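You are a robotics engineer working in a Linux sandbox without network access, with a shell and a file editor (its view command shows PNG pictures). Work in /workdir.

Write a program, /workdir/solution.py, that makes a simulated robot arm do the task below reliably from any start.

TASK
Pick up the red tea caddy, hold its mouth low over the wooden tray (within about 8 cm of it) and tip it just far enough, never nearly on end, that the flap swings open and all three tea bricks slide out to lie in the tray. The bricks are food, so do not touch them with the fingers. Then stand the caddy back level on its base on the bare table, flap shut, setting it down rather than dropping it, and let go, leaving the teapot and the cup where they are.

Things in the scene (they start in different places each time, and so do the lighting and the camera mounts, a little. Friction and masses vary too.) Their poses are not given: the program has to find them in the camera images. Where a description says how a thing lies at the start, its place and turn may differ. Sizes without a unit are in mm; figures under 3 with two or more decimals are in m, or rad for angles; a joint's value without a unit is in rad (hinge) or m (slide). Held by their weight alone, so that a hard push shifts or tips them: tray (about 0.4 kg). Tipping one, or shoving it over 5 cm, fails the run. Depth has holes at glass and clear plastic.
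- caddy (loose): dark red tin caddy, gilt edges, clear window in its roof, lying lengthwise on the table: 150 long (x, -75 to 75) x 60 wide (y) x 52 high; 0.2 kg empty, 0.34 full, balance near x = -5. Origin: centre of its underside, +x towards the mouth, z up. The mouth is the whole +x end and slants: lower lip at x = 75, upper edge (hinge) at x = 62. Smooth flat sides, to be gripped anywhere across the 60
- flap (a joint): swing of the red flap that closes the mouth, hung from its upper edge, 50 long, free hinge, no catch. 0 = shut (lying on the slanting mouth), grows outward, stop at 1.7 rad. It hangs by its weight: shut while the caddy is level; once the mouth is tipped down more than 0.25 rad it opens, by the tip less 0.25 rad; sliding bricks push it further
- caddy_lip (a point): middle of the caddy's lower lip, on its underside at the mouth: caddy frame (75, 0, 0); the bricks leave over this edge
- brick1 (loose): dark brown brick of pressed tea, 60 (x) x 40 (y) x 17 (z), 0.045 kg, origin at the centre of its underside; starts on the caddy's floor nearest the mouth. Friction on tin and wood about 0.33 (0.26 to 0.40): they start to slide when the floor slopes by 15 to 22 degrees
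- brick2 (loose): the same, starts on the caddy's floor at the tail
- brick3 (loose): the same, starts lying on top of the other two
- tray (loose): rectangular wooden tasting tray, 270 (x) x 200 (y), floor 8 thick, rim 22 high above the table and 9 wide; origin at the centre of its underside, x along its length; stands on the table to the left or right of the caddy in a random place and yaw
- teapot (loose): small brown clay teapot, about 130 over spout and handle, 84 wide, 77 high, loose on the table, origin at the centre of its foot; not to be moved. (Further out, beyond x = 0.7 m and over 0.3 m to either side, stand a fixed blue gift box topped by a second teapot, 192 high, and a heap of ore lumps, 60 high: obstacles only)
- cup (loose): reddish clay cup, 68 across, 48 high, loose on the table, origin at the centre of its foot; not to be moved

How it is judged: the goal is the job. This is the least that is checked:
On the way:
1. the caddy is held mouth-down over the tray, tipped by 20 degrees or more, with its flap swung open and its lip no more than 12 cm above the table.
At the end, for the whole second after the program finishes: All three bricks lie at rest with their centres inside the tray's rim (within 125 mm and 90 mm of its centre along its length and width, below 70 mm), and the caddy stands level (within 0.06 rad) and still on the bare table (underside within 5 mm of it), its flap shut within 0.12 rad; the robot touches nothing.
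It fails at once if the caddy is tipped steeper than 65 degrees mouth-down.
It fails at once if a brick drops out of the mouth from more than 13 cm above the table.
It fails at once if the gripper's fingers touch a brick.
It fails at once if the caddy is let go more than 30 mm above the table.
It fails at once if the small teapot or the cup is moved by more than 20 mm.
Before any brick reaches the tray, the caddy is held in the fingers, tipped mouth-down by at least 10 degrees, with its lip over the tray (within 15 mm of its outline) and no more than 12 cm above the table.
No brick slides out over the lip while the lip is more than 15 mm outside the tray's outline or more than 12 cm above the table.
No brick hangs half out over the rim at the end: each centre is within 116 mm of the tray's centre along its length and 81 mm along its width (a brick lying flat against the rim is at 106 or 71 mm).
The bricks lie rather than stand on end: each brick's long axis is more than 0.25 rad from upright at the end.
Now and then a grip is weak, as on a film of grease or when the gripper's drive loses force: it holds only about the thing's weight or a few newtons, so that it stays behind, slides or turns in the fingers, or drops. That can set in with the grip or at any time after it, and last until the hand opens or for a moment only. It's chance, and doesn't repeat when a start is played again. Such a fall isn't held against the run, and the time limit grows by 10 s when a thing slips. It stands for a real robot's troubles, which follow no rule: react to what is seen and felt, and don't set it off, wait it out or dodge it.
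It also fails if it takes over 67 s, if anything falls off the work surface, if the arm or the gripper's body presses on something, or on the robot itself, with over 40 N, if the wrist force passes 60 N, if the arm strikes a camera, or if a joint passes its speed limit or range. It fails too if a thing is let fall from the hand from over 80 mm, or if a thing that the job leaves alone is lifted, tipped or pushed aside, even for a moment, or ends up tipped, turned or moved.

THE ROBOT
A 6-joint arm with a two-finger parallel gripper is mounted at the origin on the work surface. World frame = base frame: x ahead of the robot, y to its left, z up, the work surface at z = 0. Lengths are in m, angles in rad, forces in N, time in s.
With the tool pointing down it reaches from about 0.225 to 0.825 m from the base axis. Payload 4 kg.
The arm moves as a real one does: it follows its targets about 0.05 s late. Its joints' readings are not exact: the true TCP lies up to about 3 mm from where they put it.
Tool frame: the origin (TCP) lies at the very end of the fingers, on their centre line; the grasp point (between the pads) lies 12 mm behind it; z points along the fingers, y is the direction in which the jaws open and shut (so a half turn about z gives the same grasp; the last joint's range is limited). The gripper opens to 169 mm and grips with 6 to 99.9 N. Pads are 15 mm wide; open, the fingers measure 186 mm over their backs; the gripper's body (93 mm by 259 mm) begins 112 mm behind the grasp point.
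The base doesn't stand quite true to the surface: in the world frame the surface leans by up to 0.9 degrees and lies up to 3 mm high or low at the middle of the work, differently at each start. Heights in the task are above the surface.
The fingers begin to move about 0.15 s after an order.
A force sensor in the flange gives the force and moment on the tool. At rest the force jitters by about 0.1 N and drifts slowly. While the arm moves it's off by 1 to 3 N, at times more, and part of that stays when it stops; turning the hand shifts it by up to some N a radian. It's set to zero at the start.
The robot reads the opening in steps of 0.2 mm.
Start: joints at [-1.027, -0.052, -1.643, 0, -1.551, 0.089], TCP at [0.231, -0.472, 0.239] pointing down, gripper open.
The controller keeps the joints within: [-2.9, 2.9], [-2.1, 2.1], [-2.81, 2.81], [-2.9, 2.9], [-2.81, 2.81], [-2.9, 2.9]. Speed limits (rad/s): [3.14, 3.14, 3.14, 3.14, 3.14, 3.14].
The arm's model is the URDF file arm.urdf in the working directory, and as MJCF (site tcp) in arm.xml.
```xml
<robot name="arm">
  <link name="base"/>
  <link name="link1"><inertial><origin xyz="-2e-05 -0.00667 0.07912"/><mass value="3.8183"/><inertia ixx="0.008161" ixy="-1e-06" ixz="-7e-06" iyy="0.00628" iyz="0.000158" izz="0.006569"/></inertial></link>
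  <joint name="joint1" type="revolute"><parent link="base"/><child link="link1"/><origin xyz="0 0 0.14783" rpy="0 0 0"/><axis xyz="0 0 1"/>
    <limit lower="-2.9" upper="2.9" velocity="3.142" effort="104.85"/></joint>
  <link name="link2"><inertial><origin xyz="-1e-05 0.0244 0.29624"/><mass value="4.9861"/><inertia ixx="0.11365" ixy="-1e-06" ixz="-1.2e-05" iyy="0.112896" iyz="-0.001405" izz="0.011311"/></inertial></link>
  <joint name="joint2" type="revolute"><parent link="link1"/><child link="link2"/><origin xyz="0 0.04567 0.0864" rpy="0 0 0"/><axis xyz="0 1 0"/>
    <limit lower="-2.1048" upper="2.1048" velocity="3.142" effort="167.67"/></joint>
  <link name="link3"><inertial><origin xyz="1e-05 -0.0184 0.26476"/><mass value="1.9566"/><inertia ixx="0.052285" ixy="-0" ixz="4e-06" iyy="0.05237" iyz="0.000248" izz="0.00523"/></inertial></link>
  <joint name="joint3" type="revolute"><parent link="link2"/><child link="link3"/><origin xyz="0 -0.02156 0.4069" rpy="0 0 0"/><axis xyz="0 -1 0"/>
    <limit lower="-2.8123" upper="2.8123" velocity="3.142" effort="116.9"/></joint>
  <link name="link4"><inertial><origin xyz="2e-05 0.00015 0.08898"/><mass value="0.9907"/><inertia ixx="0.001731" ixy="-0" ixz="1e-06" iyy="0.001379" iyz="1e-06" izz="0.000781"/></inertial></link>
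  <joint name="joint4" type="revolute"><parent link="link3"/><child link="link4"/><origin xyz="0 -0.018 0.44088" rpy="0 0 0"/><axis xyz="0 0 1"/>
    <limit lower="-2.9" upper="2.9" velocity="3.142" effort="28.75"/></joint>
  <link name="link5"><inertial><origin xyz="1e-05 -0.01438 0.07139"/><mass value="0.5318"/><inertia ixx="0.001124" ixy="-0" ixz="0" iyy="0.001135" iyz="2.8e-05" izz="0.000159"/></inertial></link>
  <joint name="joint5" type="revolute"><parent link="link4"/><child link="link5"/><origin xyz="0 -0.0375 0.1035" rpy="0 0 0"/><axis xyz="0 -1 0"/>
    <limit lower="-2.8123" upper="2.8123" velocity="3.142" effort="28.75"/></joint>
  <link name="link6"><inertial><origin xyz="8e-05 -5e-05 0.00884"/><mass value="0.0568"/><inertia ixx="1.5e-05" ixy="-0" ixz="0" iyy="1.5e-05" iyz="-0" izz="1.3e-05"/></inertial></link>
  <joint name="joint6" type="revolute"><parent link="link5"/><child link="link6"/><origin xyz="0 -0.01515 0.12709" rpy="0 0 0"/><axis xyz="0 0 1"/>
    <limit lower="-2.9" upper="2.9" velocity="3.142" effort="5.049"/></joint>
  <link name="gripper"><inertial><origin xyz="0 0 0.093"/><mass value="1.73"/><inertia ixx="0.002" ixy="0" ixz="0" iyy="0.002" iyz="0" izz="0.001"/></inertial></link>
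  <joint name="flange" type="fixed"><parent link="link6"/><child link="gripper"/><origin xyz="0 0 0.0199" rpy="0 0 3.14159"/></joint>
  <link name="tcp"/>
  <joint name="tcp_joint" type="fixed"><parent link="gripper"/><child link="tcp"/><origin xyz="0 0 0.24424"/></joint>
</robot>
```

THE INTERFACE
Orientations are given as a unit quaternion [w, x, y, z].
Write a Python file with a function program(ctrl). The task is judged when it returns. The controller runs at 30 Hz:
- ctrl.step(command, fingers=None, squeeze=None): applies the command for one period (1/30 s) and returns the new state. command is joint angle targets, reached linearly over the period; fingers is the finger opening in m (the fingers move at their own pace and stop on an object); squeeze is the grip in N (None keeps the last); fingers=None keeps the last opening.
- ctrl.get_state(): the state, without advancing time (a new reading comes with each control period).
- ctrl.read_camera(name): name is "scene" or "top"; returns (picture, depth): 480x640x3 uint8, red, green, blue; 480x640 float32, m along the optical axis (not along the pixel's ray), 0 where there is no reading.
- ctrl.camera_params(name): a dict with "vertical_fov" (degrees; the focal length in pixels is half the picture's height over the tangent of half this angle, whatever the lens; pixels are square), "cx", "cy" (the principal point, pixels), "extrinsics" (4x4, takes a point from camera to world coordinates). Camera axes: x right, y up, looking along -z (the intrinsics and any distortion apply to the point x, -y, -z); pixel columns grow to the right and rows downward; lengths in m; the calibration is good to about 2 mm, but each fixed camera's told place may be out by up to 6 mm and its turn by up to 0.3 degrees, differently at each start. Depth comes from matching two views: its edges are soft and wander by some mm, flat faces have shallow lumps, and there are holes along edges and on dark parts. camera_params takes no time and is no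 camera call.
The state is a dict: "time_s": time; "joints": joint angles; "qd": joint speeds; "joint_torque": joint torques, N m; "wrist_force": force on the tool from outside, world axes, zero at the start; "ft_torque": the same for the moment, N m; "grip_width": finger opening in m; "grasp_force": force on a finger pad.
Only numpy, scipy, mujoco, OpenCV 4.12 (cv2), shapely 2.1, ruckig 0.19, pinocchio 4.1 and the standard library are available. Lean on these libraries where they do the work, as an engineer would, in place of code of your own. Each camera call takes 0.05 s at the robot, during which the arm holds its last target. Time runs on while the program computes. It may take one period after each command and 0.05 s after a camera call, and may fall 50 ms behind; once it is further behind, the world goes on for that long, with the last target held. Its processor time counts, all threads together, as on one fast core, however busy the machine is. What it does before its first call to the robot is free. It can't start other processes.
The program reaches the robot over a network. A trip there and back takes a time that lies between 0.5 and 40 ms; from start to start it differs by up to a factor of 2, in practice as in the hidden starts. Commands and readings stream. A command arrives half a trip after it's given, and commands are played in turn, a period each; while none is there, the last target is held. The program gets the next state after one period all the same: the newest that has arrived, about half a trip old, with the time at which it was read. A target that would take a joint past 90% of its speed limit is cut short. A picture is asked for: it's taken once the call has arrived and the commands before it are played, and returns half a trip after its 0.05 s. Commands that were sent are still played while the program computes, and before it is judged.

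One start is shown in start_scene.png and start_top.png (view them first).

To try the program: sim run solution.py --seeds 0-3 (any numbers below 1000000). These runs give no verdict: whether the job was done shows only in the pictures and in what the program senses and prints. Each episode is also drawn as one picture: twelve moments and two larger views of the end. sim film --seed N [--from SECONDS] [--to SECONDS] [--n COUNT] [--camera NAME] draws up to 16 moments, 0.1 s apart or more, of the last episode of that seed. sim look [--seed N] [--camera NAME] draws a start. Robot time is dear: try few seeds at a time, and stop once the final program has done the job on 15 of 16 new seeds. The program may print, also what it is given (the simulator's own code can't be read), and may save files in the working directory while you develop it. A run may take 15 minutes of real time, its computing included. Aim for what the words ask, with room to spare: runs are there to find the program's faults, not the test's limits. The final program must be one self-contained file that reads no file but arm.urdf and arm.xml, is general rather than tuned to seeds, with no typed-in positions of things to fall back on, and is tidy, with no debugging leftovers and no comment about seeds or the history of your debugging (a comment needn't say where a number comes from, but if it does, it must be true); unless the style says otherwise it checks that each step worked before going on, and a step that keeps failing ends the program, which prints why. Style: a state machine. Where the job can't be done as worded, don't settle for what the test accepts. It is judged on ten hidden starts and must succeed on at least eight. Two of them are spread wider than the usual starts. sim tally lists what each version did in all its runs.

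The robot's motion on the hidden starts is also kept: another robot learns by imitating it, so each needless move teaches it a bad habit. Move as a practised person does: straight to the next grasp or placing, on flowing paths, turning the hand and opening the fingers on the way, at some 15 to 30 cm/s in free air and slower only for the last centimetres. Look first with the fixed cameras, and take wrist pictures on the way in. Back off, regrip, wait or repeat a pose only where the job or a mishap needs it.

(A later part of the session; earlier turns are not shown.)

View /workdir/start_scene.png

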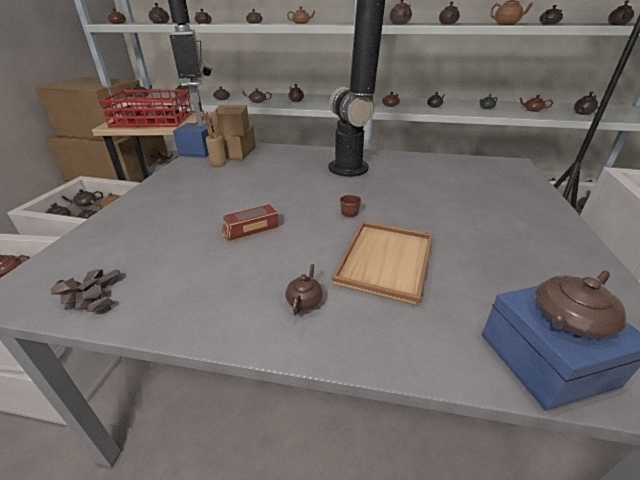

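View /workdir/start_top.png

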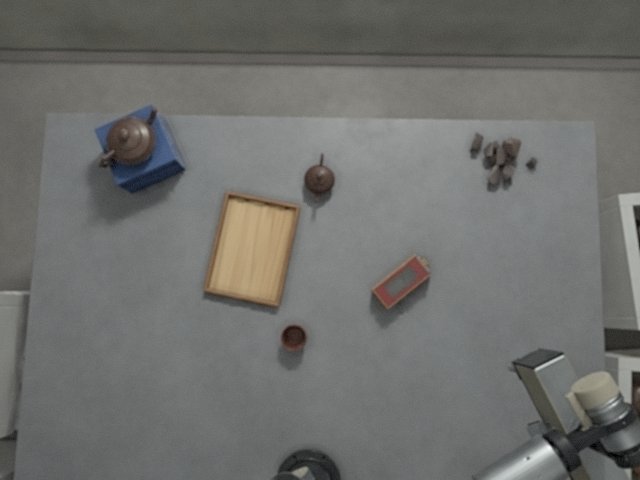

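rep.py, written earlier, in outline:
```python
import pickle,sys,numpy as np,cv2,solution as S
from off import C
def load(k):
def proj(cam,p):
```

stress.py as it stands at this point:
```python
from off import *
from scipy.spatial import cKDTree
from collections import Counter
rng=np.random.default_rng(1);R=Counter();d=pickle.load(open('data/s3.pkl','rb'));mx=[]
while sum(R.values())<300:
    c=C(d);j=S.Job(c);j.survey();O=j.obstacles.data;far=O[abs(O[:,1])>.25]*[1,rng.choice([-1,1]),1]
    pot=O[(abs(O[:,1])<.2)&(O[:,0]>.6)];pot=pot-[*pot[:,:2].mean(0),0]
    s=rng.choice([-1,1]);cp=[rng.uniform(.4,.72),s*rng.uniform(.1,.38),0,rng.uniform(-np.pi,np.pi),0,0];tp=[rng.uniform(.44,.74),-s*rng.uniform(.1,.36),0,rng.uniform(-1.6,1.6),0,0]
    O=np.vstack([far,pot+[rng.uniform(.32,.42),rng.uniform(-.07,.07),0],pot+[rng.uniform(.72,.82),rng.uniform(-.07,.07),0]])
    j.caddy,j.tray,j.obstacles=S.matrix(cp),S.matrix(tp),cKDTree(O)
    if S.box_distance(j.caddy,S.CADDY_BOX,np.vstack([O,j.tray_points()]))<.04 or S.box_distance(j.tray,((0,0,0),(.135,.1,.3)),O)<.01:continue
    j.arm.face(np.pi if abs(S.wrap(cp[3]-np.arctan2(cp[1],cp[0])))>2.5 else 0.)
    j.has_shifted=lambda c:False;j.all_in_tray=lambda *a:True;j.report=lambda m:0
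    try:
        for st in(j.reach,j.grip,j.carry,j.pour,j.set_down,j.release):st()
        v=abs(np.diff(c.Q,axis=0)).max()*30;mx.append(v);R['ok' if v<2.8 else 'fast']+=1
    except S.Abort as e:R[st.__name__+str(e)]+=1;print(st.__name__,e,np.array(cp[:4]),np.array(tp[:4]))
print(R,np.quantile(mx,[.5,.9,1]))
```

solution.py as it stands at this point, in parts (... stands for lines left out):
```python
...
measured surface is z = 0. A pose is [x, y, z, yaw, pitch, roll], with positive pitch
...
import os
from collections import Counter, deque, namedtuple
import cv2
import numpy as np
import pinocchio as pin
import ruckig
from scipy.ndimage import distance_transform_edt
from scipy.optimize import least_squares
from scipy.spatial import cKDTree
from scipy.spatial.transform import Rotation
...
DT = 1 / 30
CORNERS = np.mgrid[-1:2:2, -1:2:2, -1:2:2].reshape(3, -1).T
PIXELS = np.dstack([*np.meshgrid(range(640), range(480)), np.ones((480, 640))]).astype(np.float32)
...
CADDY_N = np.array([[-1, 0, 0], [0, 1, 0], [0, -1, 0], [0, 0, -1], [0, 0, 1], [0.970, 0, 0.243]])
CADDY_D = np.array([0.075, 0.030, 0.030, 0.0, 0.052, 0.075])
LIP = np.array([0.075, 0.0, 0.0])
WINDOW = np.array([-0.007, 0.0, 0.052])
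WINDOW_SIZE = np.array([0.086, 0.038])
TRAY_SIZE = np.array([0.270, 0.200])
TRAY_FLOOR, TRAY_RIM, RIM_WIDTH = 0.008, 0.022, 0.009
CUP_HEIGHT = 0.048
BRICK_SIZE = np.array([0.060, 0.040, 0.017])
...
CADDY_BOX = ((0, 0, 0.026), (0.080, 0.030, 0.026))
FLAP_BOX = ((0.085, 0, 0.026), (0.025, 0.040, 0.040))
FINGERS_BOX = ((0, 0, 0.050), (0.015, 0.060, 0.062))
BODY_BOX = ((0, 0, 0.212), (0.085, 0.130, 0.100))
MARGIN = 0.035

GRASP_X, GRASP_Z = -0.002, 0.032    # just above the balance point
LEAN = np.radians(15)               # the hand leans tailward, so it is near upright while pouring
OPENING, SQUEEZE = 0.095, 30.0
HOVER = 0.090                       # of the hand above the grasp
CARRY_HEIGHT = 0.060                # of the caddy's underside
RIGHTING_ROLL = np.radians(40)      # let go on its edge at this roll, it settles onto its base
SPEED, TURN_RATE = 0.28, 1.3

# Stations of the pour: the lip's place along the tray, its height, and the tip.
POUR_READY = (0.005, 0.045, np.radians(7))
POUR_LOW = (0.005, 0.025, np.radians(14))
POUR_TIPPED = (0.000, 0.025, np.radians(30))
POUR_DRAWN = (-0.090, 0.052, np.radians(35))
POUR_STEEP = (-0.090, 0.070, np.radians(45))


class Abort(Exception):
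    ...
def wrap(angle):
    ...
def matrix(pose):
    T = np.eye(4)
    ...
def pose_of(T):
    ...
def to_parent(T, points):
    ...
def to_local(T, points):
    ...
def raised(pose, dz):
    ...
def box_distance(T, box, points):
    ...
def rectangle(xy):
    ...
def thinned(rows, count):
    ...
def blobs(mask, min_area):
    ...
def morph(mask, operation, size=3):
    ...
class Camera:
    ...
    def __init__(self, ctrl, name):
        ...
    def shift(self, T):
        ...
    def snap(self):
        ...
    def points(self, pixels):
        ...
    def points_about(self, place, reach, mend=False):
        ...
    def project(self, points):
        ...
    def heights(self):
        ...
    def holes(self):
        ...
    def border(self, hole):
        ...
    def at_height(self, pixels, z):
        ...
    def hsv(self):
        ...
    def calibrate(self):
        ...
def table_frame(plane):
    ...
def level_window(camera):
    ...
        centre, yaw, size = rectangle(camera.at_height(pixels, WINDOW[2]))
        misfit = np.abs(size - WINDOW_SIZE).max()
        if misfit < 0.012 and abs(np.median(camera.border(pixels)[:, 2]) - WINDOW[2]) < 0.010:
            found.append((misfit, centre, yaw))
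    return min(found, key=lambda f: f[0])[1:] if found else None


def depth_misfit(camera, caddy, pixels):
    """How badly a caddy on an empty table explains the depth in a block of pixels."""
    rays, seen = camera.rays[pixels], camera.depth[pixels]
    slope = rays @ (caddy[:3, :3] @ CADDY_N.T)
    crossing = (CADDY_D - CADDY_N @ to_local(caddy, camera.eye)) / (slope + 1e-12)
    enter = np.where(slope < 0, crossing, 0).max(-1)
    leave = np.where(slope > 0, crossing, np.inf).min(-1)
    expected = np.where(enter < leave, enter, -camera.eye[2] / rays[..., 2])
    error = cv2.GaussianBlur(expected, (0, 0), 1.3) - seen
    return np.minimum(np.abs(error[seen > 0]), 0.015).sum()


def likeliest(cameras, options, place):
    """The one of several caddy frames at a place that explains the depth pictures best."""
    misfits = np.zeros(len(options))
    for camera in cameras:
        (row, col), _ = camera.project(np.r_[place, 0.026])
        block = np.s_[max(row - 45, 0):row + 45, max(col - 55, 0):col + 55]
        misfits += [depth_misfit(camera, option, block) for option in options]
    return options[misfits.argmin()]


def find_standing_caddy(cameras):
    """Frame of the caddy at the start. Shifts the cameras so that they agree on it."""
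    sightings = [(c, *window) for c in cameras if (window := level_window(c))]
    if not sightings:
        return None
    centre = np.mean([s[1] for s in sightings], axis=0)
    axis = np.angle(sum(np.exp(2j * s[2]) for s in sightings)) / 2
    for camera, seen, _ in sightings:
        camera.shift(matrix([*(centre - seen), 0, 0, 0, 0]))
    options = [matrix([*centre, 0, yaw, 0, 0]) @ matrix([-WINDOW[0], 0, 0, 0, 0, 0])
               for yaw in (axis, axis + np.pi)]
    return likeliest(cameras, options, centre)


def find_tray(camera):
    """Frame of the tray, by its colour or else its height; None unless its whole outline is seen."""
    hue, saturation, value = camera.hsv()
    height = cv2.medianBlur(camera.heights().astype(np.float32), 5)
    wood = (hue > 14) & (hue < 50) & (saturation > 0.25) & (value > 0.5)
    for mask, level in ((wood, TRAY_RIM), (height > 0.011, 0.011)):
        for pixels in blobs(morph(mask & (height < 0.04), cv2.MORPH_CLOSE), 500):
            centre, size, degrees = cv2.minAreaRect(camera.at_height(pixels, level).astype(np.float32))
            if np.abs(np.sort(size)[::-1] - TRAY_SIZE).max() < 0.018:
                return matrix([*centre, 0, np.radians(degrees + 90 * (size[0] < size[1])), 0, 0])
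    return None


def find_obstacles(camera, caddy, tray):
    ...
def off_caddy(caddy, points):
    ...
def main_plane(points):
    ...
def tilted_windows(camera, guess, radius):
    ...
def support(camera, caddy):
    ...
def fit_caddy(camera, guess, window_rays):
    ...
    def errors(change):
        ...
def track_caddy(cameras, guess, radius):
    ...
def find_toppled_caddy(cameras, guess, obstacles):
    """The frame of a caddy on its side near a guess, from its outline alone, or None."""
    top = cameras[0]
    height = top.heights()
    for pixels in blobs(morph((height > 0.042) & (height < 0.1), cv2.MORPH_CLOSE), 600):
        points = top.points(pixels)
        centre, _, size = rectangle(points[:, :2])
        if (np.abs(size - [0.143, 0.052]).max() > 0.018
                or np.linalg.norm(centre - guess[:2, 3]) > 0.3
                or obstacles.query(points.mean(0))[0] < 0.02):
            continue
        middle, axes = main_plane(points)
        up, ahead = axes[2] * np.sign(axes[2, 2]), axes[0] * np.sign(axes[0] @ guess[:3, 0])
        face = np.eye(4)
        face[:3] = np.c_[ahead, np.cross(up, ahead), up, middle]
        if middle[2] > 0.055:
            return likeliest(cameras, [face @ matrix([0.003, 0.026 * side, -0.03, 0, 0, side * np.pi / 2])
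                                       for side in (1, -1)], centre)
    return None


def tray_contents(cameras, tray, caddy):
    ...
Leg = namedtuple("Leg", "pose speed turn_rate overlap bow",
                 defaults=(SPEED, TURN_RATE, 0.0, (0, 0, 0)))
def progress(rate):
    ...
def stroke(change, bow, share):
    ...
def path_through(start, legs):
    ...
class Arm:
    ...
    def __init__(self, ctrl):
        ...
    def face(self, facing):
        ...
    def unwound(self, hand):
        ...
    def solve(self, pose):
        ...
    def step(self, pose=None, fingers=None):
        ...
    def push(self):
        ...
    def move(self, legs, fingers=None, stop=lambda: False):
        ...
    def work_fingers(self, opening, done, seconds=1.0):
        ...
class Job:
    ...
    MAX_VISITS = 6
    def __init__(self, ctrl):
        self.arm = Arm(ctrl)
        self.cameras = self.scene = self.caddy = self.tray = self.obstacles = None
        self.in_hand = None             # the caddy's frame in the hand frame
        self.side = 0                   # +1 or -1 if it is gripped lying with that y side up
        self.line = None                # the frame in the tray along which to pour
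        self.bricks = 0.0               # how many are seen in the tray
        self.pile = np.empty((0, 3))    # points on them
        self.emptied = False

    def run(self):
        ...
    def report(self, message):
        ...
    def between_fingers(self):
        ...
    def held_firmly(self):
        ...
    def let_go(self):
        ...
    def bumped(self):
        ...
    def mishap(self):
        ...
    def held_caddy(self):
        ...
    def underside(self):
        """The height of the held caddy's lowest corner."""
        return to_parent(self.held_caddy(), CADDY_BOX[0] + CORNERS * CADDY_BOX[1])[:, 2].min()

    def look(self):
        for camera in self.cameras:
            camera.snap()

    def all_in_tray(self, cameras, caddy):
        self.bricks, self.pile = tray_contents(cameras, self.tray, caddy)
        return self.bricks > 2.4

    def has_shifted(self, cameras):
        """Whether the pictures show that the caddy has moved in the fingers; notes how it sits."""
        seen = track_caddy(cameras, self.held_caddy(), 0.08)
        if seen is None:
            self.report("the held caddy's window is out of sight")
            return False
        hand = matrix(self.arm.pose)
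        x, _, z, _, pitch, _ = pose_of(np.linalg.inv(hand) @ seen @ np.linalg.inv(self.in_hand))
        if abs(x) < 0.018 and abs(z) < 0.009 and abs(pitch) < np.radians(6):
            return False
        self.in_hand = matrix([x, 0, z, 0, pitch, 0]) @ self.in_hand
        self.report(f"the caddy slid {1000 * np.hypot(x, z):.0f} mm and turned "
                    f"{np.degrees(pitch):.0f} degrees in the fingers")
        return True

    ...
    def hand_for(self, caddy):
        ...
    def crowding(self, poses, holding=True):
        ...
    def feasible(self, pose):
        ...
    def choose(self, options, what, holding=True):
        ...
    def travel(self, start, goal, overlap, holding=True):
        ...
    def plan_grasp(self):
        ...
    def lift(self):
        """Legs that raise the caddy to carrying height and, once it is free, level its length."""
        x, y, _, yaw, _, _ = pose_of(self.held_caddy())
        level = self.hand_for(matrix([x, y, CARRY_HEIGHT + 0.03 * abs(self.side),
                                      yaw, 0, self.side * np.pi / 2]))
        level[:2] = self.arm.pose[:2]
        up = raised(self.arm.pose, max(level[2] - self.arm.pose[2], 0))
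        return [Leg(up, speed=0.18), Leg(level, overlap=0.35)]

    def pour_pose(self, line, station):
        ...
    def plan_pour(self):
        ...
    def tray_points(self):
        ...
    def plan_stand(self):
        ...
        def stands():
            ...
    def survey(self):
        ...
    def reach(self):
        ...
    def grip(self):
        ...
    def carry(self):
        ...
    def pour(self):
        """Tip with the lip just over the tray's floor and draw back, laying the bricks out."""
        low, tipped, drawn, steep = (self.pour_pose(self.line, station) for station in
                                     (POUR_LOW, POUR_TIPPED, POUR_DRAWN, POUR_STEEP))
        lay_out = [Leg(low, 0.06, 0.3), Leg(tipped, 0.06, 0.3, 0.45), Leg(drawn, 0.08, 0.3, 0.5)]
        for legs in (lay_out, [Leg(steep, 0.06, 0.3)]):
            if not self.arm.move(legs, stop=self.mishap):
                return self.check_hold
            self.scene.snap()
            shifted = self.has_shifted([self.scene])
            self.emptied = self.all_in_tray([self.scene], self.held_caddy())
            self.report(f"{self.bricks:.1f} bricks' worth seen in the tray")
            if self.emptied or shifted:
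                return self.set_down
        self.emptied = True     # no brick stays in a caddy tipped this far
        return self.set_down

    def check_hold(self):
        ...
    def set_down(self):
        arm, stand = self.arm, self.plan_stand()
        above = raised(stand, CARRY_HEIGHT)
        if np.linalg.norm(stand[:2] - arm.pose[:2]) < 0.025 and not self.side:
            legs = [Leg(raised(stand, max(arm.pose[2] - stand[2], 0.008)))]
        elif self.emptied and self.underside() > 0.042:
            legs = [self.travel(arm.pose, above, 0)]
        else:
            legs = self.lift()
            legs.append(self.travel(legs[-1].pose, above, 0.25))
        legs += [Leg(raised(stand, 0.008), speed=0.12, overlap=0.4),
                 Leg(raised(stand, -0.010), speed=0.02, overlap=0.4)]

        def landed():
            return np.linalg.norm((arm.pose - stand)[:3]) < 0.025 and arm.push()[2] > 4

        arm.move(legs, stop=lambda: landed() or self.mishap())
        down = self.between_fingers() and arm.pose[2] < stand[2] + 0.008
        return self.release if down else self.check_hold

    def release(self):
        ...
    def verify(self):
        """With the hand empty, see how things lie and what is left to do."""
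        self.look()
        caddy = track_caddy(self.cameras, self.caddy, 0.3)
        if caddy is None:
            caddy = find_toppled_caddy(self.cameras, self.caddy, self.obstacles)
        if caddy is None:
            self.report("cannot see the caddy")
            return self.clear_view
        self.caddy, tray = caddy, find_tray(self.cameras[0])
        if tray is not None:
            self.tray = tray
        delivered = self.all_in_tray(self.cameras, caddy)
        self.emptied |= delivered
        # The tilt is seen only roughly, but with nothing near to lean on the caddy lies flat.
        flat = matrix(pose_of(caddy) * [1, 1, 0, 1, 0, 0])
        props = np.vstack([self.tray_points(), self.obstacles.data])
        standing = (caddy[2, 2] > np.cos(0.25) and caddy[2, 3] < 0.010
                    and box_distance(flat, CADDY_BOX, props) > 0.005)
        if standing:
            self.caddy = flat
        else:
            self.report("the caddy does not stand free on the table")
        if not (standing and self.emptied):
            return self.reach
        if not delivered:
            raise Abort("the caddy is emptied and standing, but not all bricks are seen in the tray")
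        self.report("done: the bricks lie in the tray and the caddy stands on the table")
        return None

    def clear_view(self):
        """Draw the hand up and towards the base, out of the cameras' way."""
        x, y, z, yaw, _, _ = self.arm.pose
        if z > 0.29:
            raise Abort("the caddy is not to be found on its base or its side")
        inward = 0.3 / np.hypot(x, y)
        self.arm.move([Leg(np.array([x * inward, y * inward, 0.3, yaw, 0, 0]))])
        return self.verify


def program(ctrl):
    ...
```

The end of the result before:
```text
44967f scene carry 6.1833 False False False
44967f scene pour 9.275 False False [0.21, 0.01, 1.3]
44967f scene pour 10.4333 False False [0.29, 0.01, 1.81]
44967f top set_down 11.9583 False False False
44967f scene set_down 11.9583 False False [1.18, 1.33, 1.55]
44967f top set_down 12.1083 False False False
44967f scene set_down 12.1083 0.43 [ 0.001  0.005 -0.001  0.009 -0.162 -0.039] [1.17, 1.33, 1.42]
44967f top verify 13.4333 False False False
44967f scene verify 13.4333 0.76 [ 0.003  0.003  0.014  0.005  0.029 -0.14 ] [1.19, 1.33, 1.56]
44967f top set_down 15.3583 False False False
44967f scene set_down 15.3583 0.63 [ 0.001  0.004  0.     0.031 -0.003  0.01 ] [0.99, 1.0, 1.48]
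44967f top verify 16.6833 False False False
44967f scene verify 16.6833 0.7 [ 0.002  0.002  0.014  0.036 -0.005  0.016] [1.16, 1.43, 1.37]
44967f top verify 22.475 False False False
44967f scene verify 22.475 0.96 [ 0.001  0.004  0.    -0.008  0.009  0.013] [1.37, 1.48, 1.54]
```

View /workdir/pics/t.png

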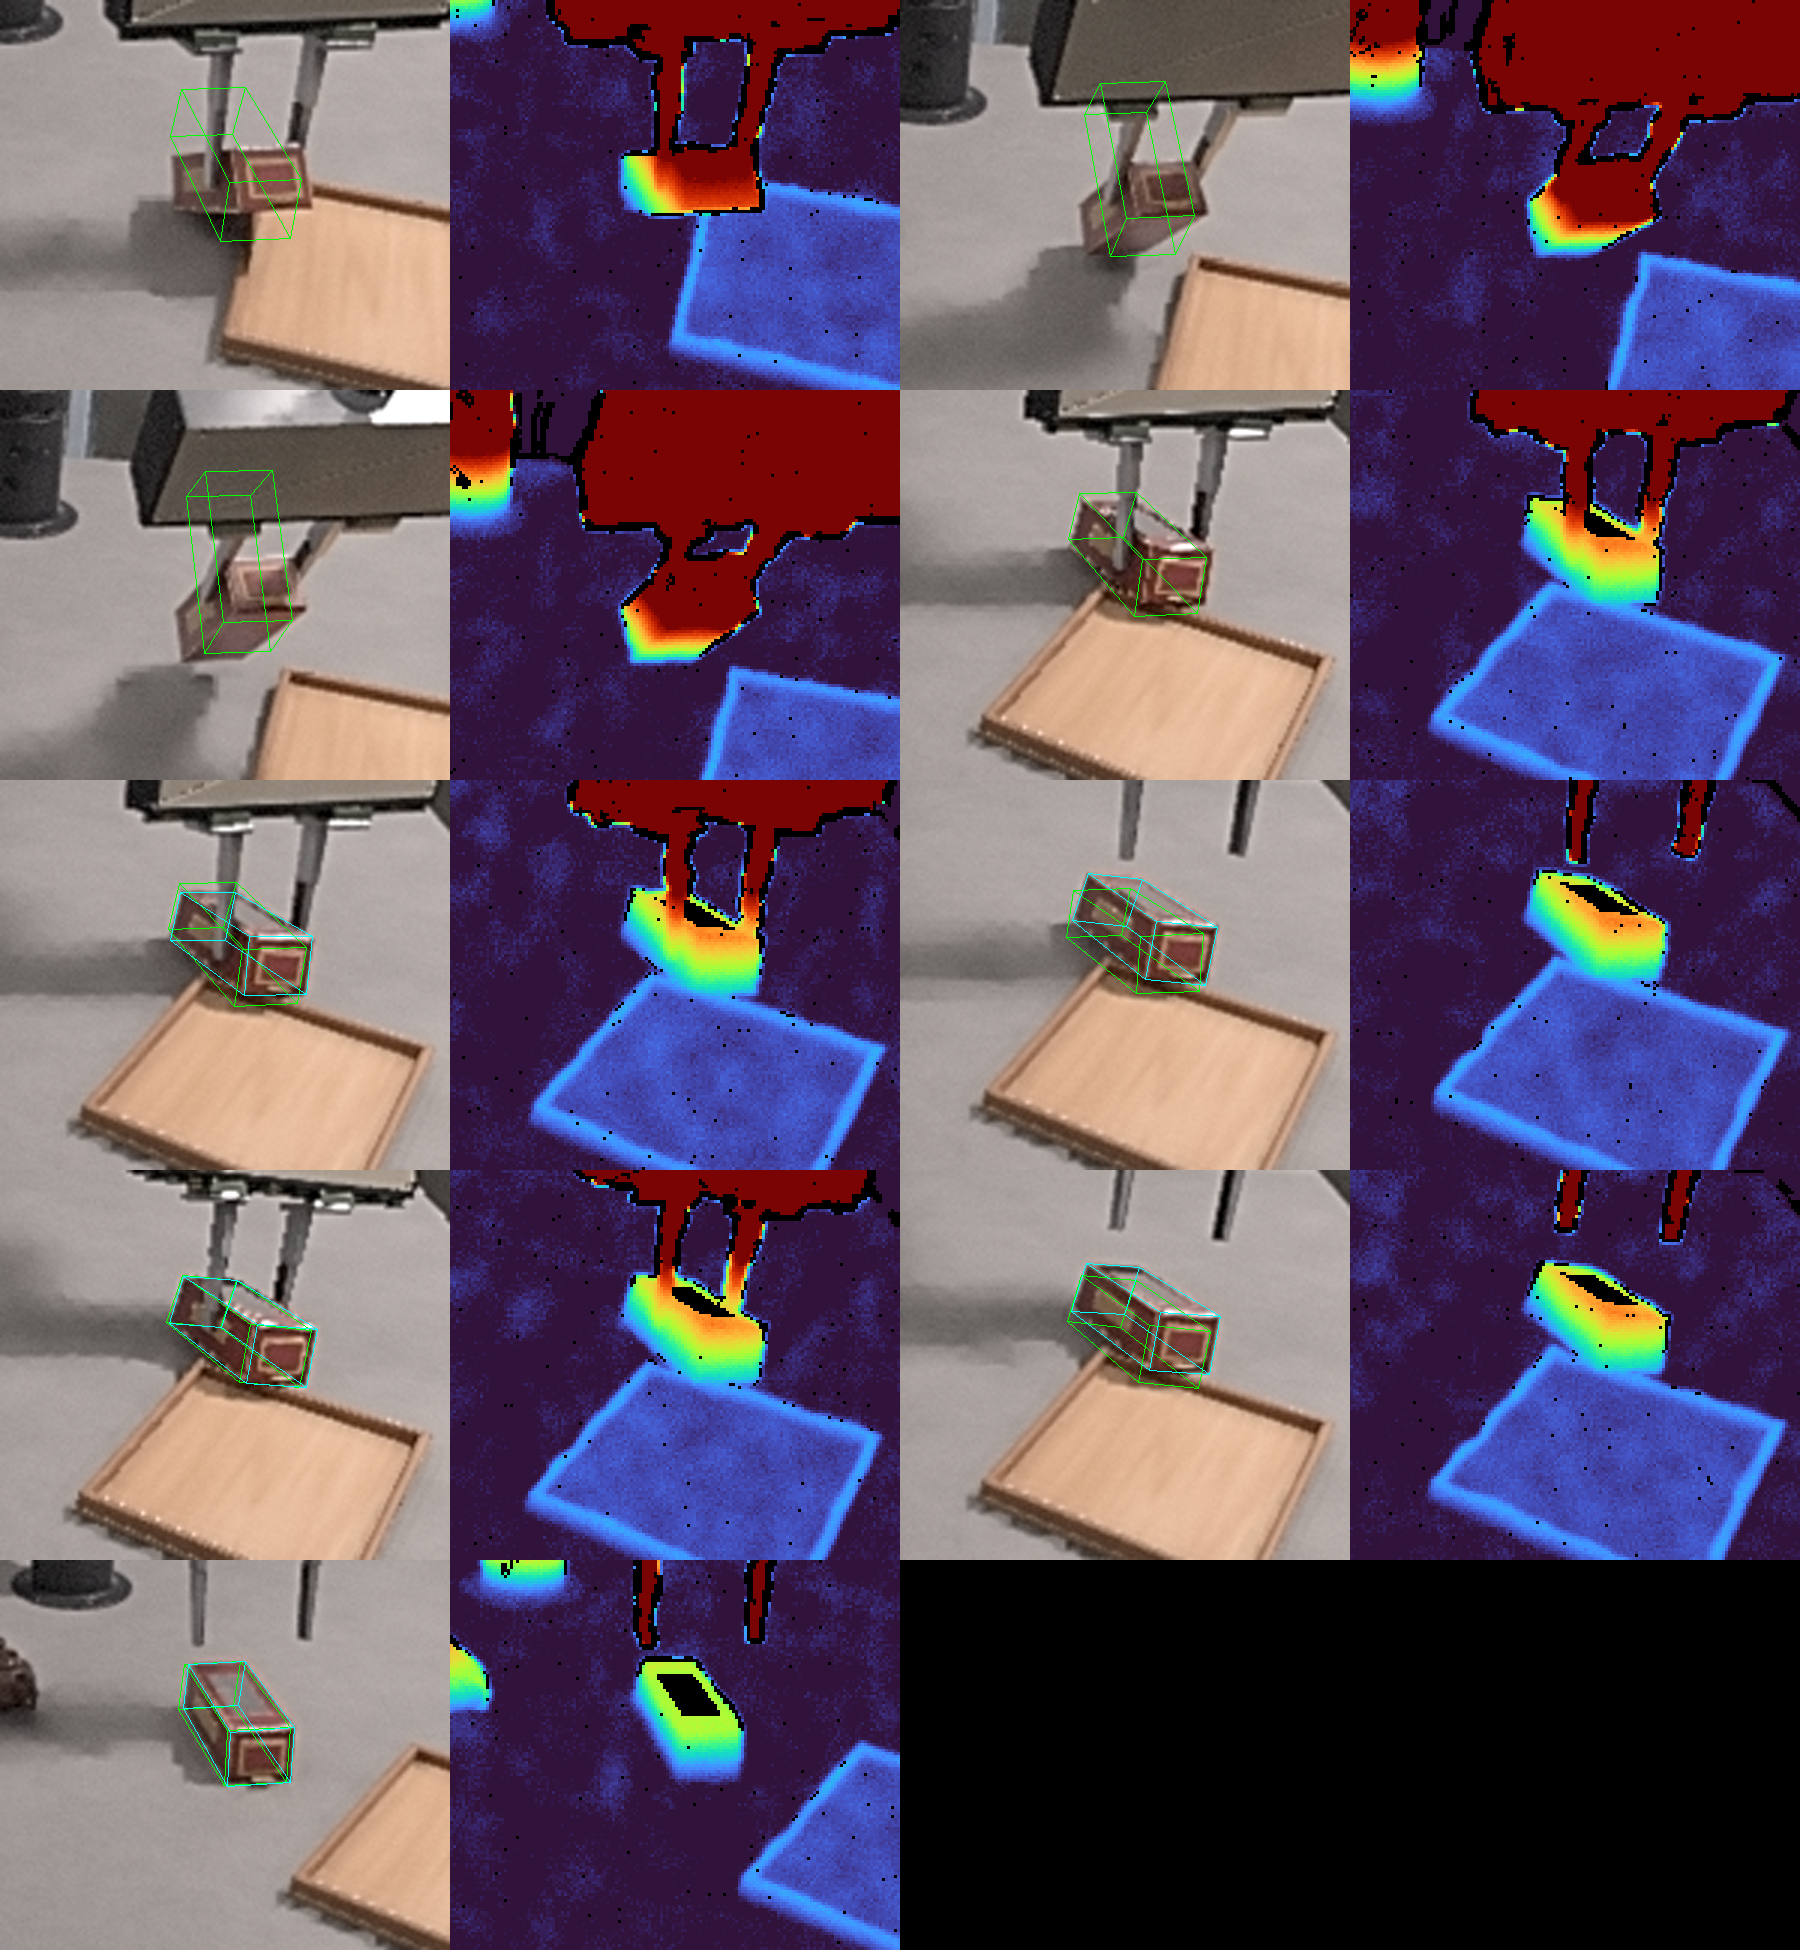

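```bash
cd /workdir; cat ed.py - > e8.py <<'E'
rep("def depth_misfit(camera, caddy, pixels):","def depth_misfit(camera, caddy, pixels, cap):")
rep("error[seen > 0]), 0.015)","error[seen > 0]), cap)")
rep("def likeliest(cameras, options, place):","def likeliest(cameras, options, cap=0.015):")
rep("    misfits = np.zeros(len(options))\n","    place = np.mean([to_parent(option, np.array(CADDY_BOX[0])) for option in options], axis=0)\n    misfits = np.zeros(len(options))\n")
rep("camera.project(np.r_[place, 0.026])","camera.project(place)")
rep("(camera, option, block)","(camera, option, block, cap)")
rep("likeliest(cameras, options, centre)","likeliest(cameras, options)")
rep("for side in (1, -1)], centre)","for side in (1, -1)])")
cut("        seen = track_caddy(cameras, self.held_caddy(), 0.08)","        x, _, z, _, pitch",'''        hand = matrix(self.arm.pose)
        seen = track_caddy(cameras, self.held_caddy(), 0.08)
        if seen is None:    # the window is hidden: go by the outline, swung about the pads
            turns = np.radians([0, *range(-90, -15, 10), *range(20, 55, 10)])
            seen = likeliest(cameras, [hand @ matrix([0, 0, 0, 0, turn, 0]) @ self.in_hand
                                       for turn in turns], cap=0.04)
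''')
cut("    for mask, level in","            if np.abs(np.sort(size)",'''    for mask in (wood, (height > 0.012) & (camera.depth > 0)):
        for pixels in blobs(morph(mask & (height < 0.03), cv2.MORPH_CLOSE), 300):
            outline = camera.at_height(pixels, TRAY_RIM) if mask is wood else camera.at_height(pixels, 0.015)
            centre, size, degrees = cv2.minAreaRect(outline.astype(np.float32))
''')
rep('''    for mask in (wood, (height > 0.012) & (camera.depth > 0)):''','''    for mask, level in ((wood, TRAY_RIM), (height > 0.011, 0.015)):''')
rep("camera.at_height(pixels, TRAY_RIM) if mask is wood else camera.at_height(pixels, 0.015)","camera.at_height(pixels, level)")
rep("(height < 0.03)","(height < 0.035)")
rep('''        self.caddy, tray = caddy, find_tray(self.cameras[0])
        if tray is not None:
            self.tray = tray
''','''        self.caddy = caddy
        self.refind_tray(self.cameras)
''')
rep('''    def all_in_tray''','''    def refind_tray(self, cameras):
        """Follow the tray if it has been nudged; it keeps its place when it is not in full view."""
        self.tray = next((tray for tray in map(find_tray, cameras) if tray is not None), self.tray)

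    def all_in_tray''')
rep('''degrees in the fingers")
''','''degrees in the fingers")
        self.refind_tray(cameras)
''')
rep("self.emptied |= delivered","self.emptied = delivered or (self.emptied and self.bricks > 0.5)")
rep("CARRY_HEIGHT = 0.060","CARRY_HEIGHT = 0.066");rep("(0.005, 0.045,","(0.005, 0.055,")
rep("Leg(low, 0.06, 0.3)","Leg(low, 0.07, 0.3)")
open('solution.py','w').write(s)
E
python e8.py; cat > t2.py <<'E'
from rep import *
import time
S.track_caddy=lambda *a:None
for k in 'turn 44213 44275 42649 43173 43847 47722f 46394f'.split():
    d,j=load(k);T=j.tray
    for n,name,t,r,pose,ih in d['F'][2:]:
        if n=='scene':
            j.scene.rgb,j.scene.depth=r;j.arm.pose=pose;j.in_hand=ih;t0=time.process_time();sh=name!='verify' and j.has_shifted([j.scene]);t0=time.process_time()-t0
            tr=S.find_tray(j.scene);print(k,name,sh,round(t0,3),tr is not None and (S.pose_of(np.linalg.inv(T)@tr)[[0,1,3]],round(float(S.tray_contents([j.scene],tr,j.held_caddy())[0]),2)))
E
python t2.py
```

```text
  0.1 s: the caddy slid 0 mm and turned -40 degrees in the fingers
turn carry True 0.023 False
  0.1 s: the caddy slid 0 mm and turned -80 degrees in the fingers
turn pour True 0.023 False
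  0.1 s: the caddy slid 0 mm and turned -90 degrees in the fingers
turn pour True 0.023 False
turn set_down False 0.016 False
turn set_down False 0.016 False
turn verify False 0.0 False
turn set_down False 0.015 False
turn verify False 0.0 False
turn verify False 0.0 False
44213 carry False 0.015 False
44213 pour False 0.015 False
44213 verify False 0.0 (array([ 0.015,  0.   , -0.003]), 3.49)
44275 carry False 0.015 (array([-0.012,  0.002,  0.005]), 0.48)
44275 pour False 0.015 (array([-0.011,  0.003,  0.016]), 3.34)
44275 verify False 0.0 (array([-0.012,  0.002,  0.006]), 3.08)
42649 carry False 0.015 False
42649 pour False 0.015 False
42649 verify False 0.0 (array([ 0.003, -0.002, -0.008]), 2.72)
43173 carry False 0.016 (array([-0.01 , -0.011,  0.005]), 1.29)
43173 pour False 0.016 False
43173 verify False 0.0 (array([0.004, 0.002, 0.006]), 2.78)
43847 carry False 0.015 (array([-0.016, -0.007,  0.009]), 1.03)
43847 pour False 0.016 (array([-0.015, -0.008,  0.009]), 4.01)
43847 verify False 0.0 (array([-0.015, -0.008, -0.004]), 4.08)
  0.1 s: the caddy slid 0 mm and turned -40 degrees in the fingers
47722f carry True 0.023 False
47722f verify False 0.0 False
47722f verify False 0.0 (array([-0.01 , -0.003,  0.029]), 0.53)
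47722f carry False 0.016 (array([-0.01 , -0.003,  0.026]), 0.53)
47722f pour False 0.015 (array([-0.008, -0.003,  0.02 ]), 3.62)
47722f verify False 0.0 (array([-0.009, -0.003,  0.023]), 3.57)
46394f carry False 0.015 (array([-0.009, -0.004,  0.002]), 1.03)
46394f pour False 0.015 (array([-0.006, -0.004, -0.002]), 3.49)
46394f verify False 0.0 False
46394f set_down False 0.016 False
46394f verify False 0.0 (array([-0.01 , -0.004, -0.002]), 3.99)
/workdir/t2.py:8: UserWarning: Gimbal lock detected. Setting third angle to zero since it is not possible to uniquely determine all angles.
  j.scene.rgb,j.scene.depth=r;j.arm.pose=pose;j.in_hand=ih;t0=time.process_time();sh=name!='verify' and j.has_shifted([j.scene]);t0=time.process_time()-t0
```

```bash
cd /workdir; cat ed.py - > e9.py <<'E'
rep("range(-90, -15","range(-80, -15")
cut("    def refind_tray","    def all_in_tray",'''    def refind_tray(self):
        """Follow the tray if it has been nudged. False if it is not in full view."""
        tray = find_tray(self.cameras[0])
        if tray is None:
            return False
        x, y, _, yaw, _, _ = pose_of(np.linalg.inv(self.tray) @ tray)
        if np.hypot(x, y) > 0.010 or abs(np.sin(yaw)) > 0.05:
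            self.tray = tray
        return True

''')
rep("        self.refind_tray(cameras)\n","        self.tray_brushed |= box_distance(self.held_caddy(), CADDY_BOX, self.tray_points()) < 0.008\n")
rep("        self.refind_tray(self.cameras)\n",'''        brushed, self.tray_brushed = self.tray_brushed, False
        if not self.refind_tray() and brushed and not self.emptied:
            return self.clear_view
''')
rep("        self.emptied = False\n","        self.emptied = self.tray_brushed = False\n")
rep('''        level[:2] = self.arm.pose[:2]
        up = raised(self.arm.pose, max(level[2] - self.arm.pose[2], 0))
''','''        up = raised(self.arm.pose, max(level[2] - self.arm.pose[2], 0.045 - self.underside(), 0))
        level[:3] = up[:3]
''')
rep("            legs.append(self.travel(legs[-1].pose, above","            above[2] = legs[-1].pose[2]\n            legs.append(self.travel(legs[-1].pose, above")
rep('''        x, y, z, yaw, _, _ = self.arm.pose
        if z > 0.29:
            raise Abort("the caddy is not to be found on its base or its side")
''','''        x, y, _, yaw, _, _ = self.arm.pose
''')
rep("y * inward, 0.3, yaw","y * inward, VIEW_HEIGHT, yaw")
rep('''            self.report("cannot see the caddy")
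''','''            if self.arm.pose[2] > VIEW_HEIGHT - 0.01:
                raise Abort("the caddy is not to be found on its base or its side")
            self.report("cannot see the caddy")
''')
rep("CARRY_HEIGHT = ","VIEW_HEIGHT = 0.30                  # of the hand when it makes way for the cameras\nCARRY_HEIGHT = ")
open('solution.py','w').write(s)
E
python e9.py
(cat solution.py; sed -n '/^FAULT=/,$p' dev_turn.py) > d2.py; mv d2.py dev_turn.py; sed -i 's/^GRASP_X=0.025/GRASP_X=0.016/' dev_turn.py; sim run dev_turn.py --seeds 9-10; python stress.py | tail -3
```

```text
seed 9: ran (22.7 s, 0.07 s of it while the program computed)
  peaks (forces smoothed over 0.04 s; joint_speed as a share of its limit): {'wrist_N': 7.76, 'joint_speed': 0.43}
  printed:
    [survey 0.0] [reach 0.0] [grip 3.1] [carry 3.5]   6.2 s: the caddy slid 0 mm and turned -40 degrees in the fingers
    [set_down 6.2] [release 9.4] [verify 10.6] [reach 10.6] [grip 12.4] [carry 12.8] [pour 14.8]  17.9 s: 3.1 bricks' worth seen in the tray
    [set_down 17.9] [release 20.0] [verify 21.2]  21.2 s: done: the bricks lie in the tray and the caddy stands on the table
    log 44967
seed 10: ran (24.94 s)
  peaks (forces smoothed over 0.04 s; joint_speed as a share of its limit): {'wrist_N': 12.24, 'joint_speed': 0.45}
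  printed:
    [survey 0.0] [reach 0.0] [grip 3.9] [carry 4.3]   7.1 s: the caddy slid 2 mm and turned -10 degrees in the fingers
    [set_down 7.1] [release 9.4] [verify 10.6] [reach 10.6] [grip 12.0] [carry 12.4]  12.6 s: the grip has weakened
    [release 12.6] [verify 13.9] [reach 13.9] [grip 15.2] [carry 15.5] [pour 17.2]  20.3 s: 2.8 bricks' worth seen in the tray
    [set_down 20.3] [release 22.3] [verify 23.5]  23.5 s: done: the bricks lie in the tray and the caddy stands on the table
    log 47635
seed 9 drawn, picture: /workdir/pics/film_30_9.png
seed 10 drawn, picture: /workdir/pics/film_30_10.png
2 run
Counter({'ok': 300}) [1.417 1.88  2.43 ]
```

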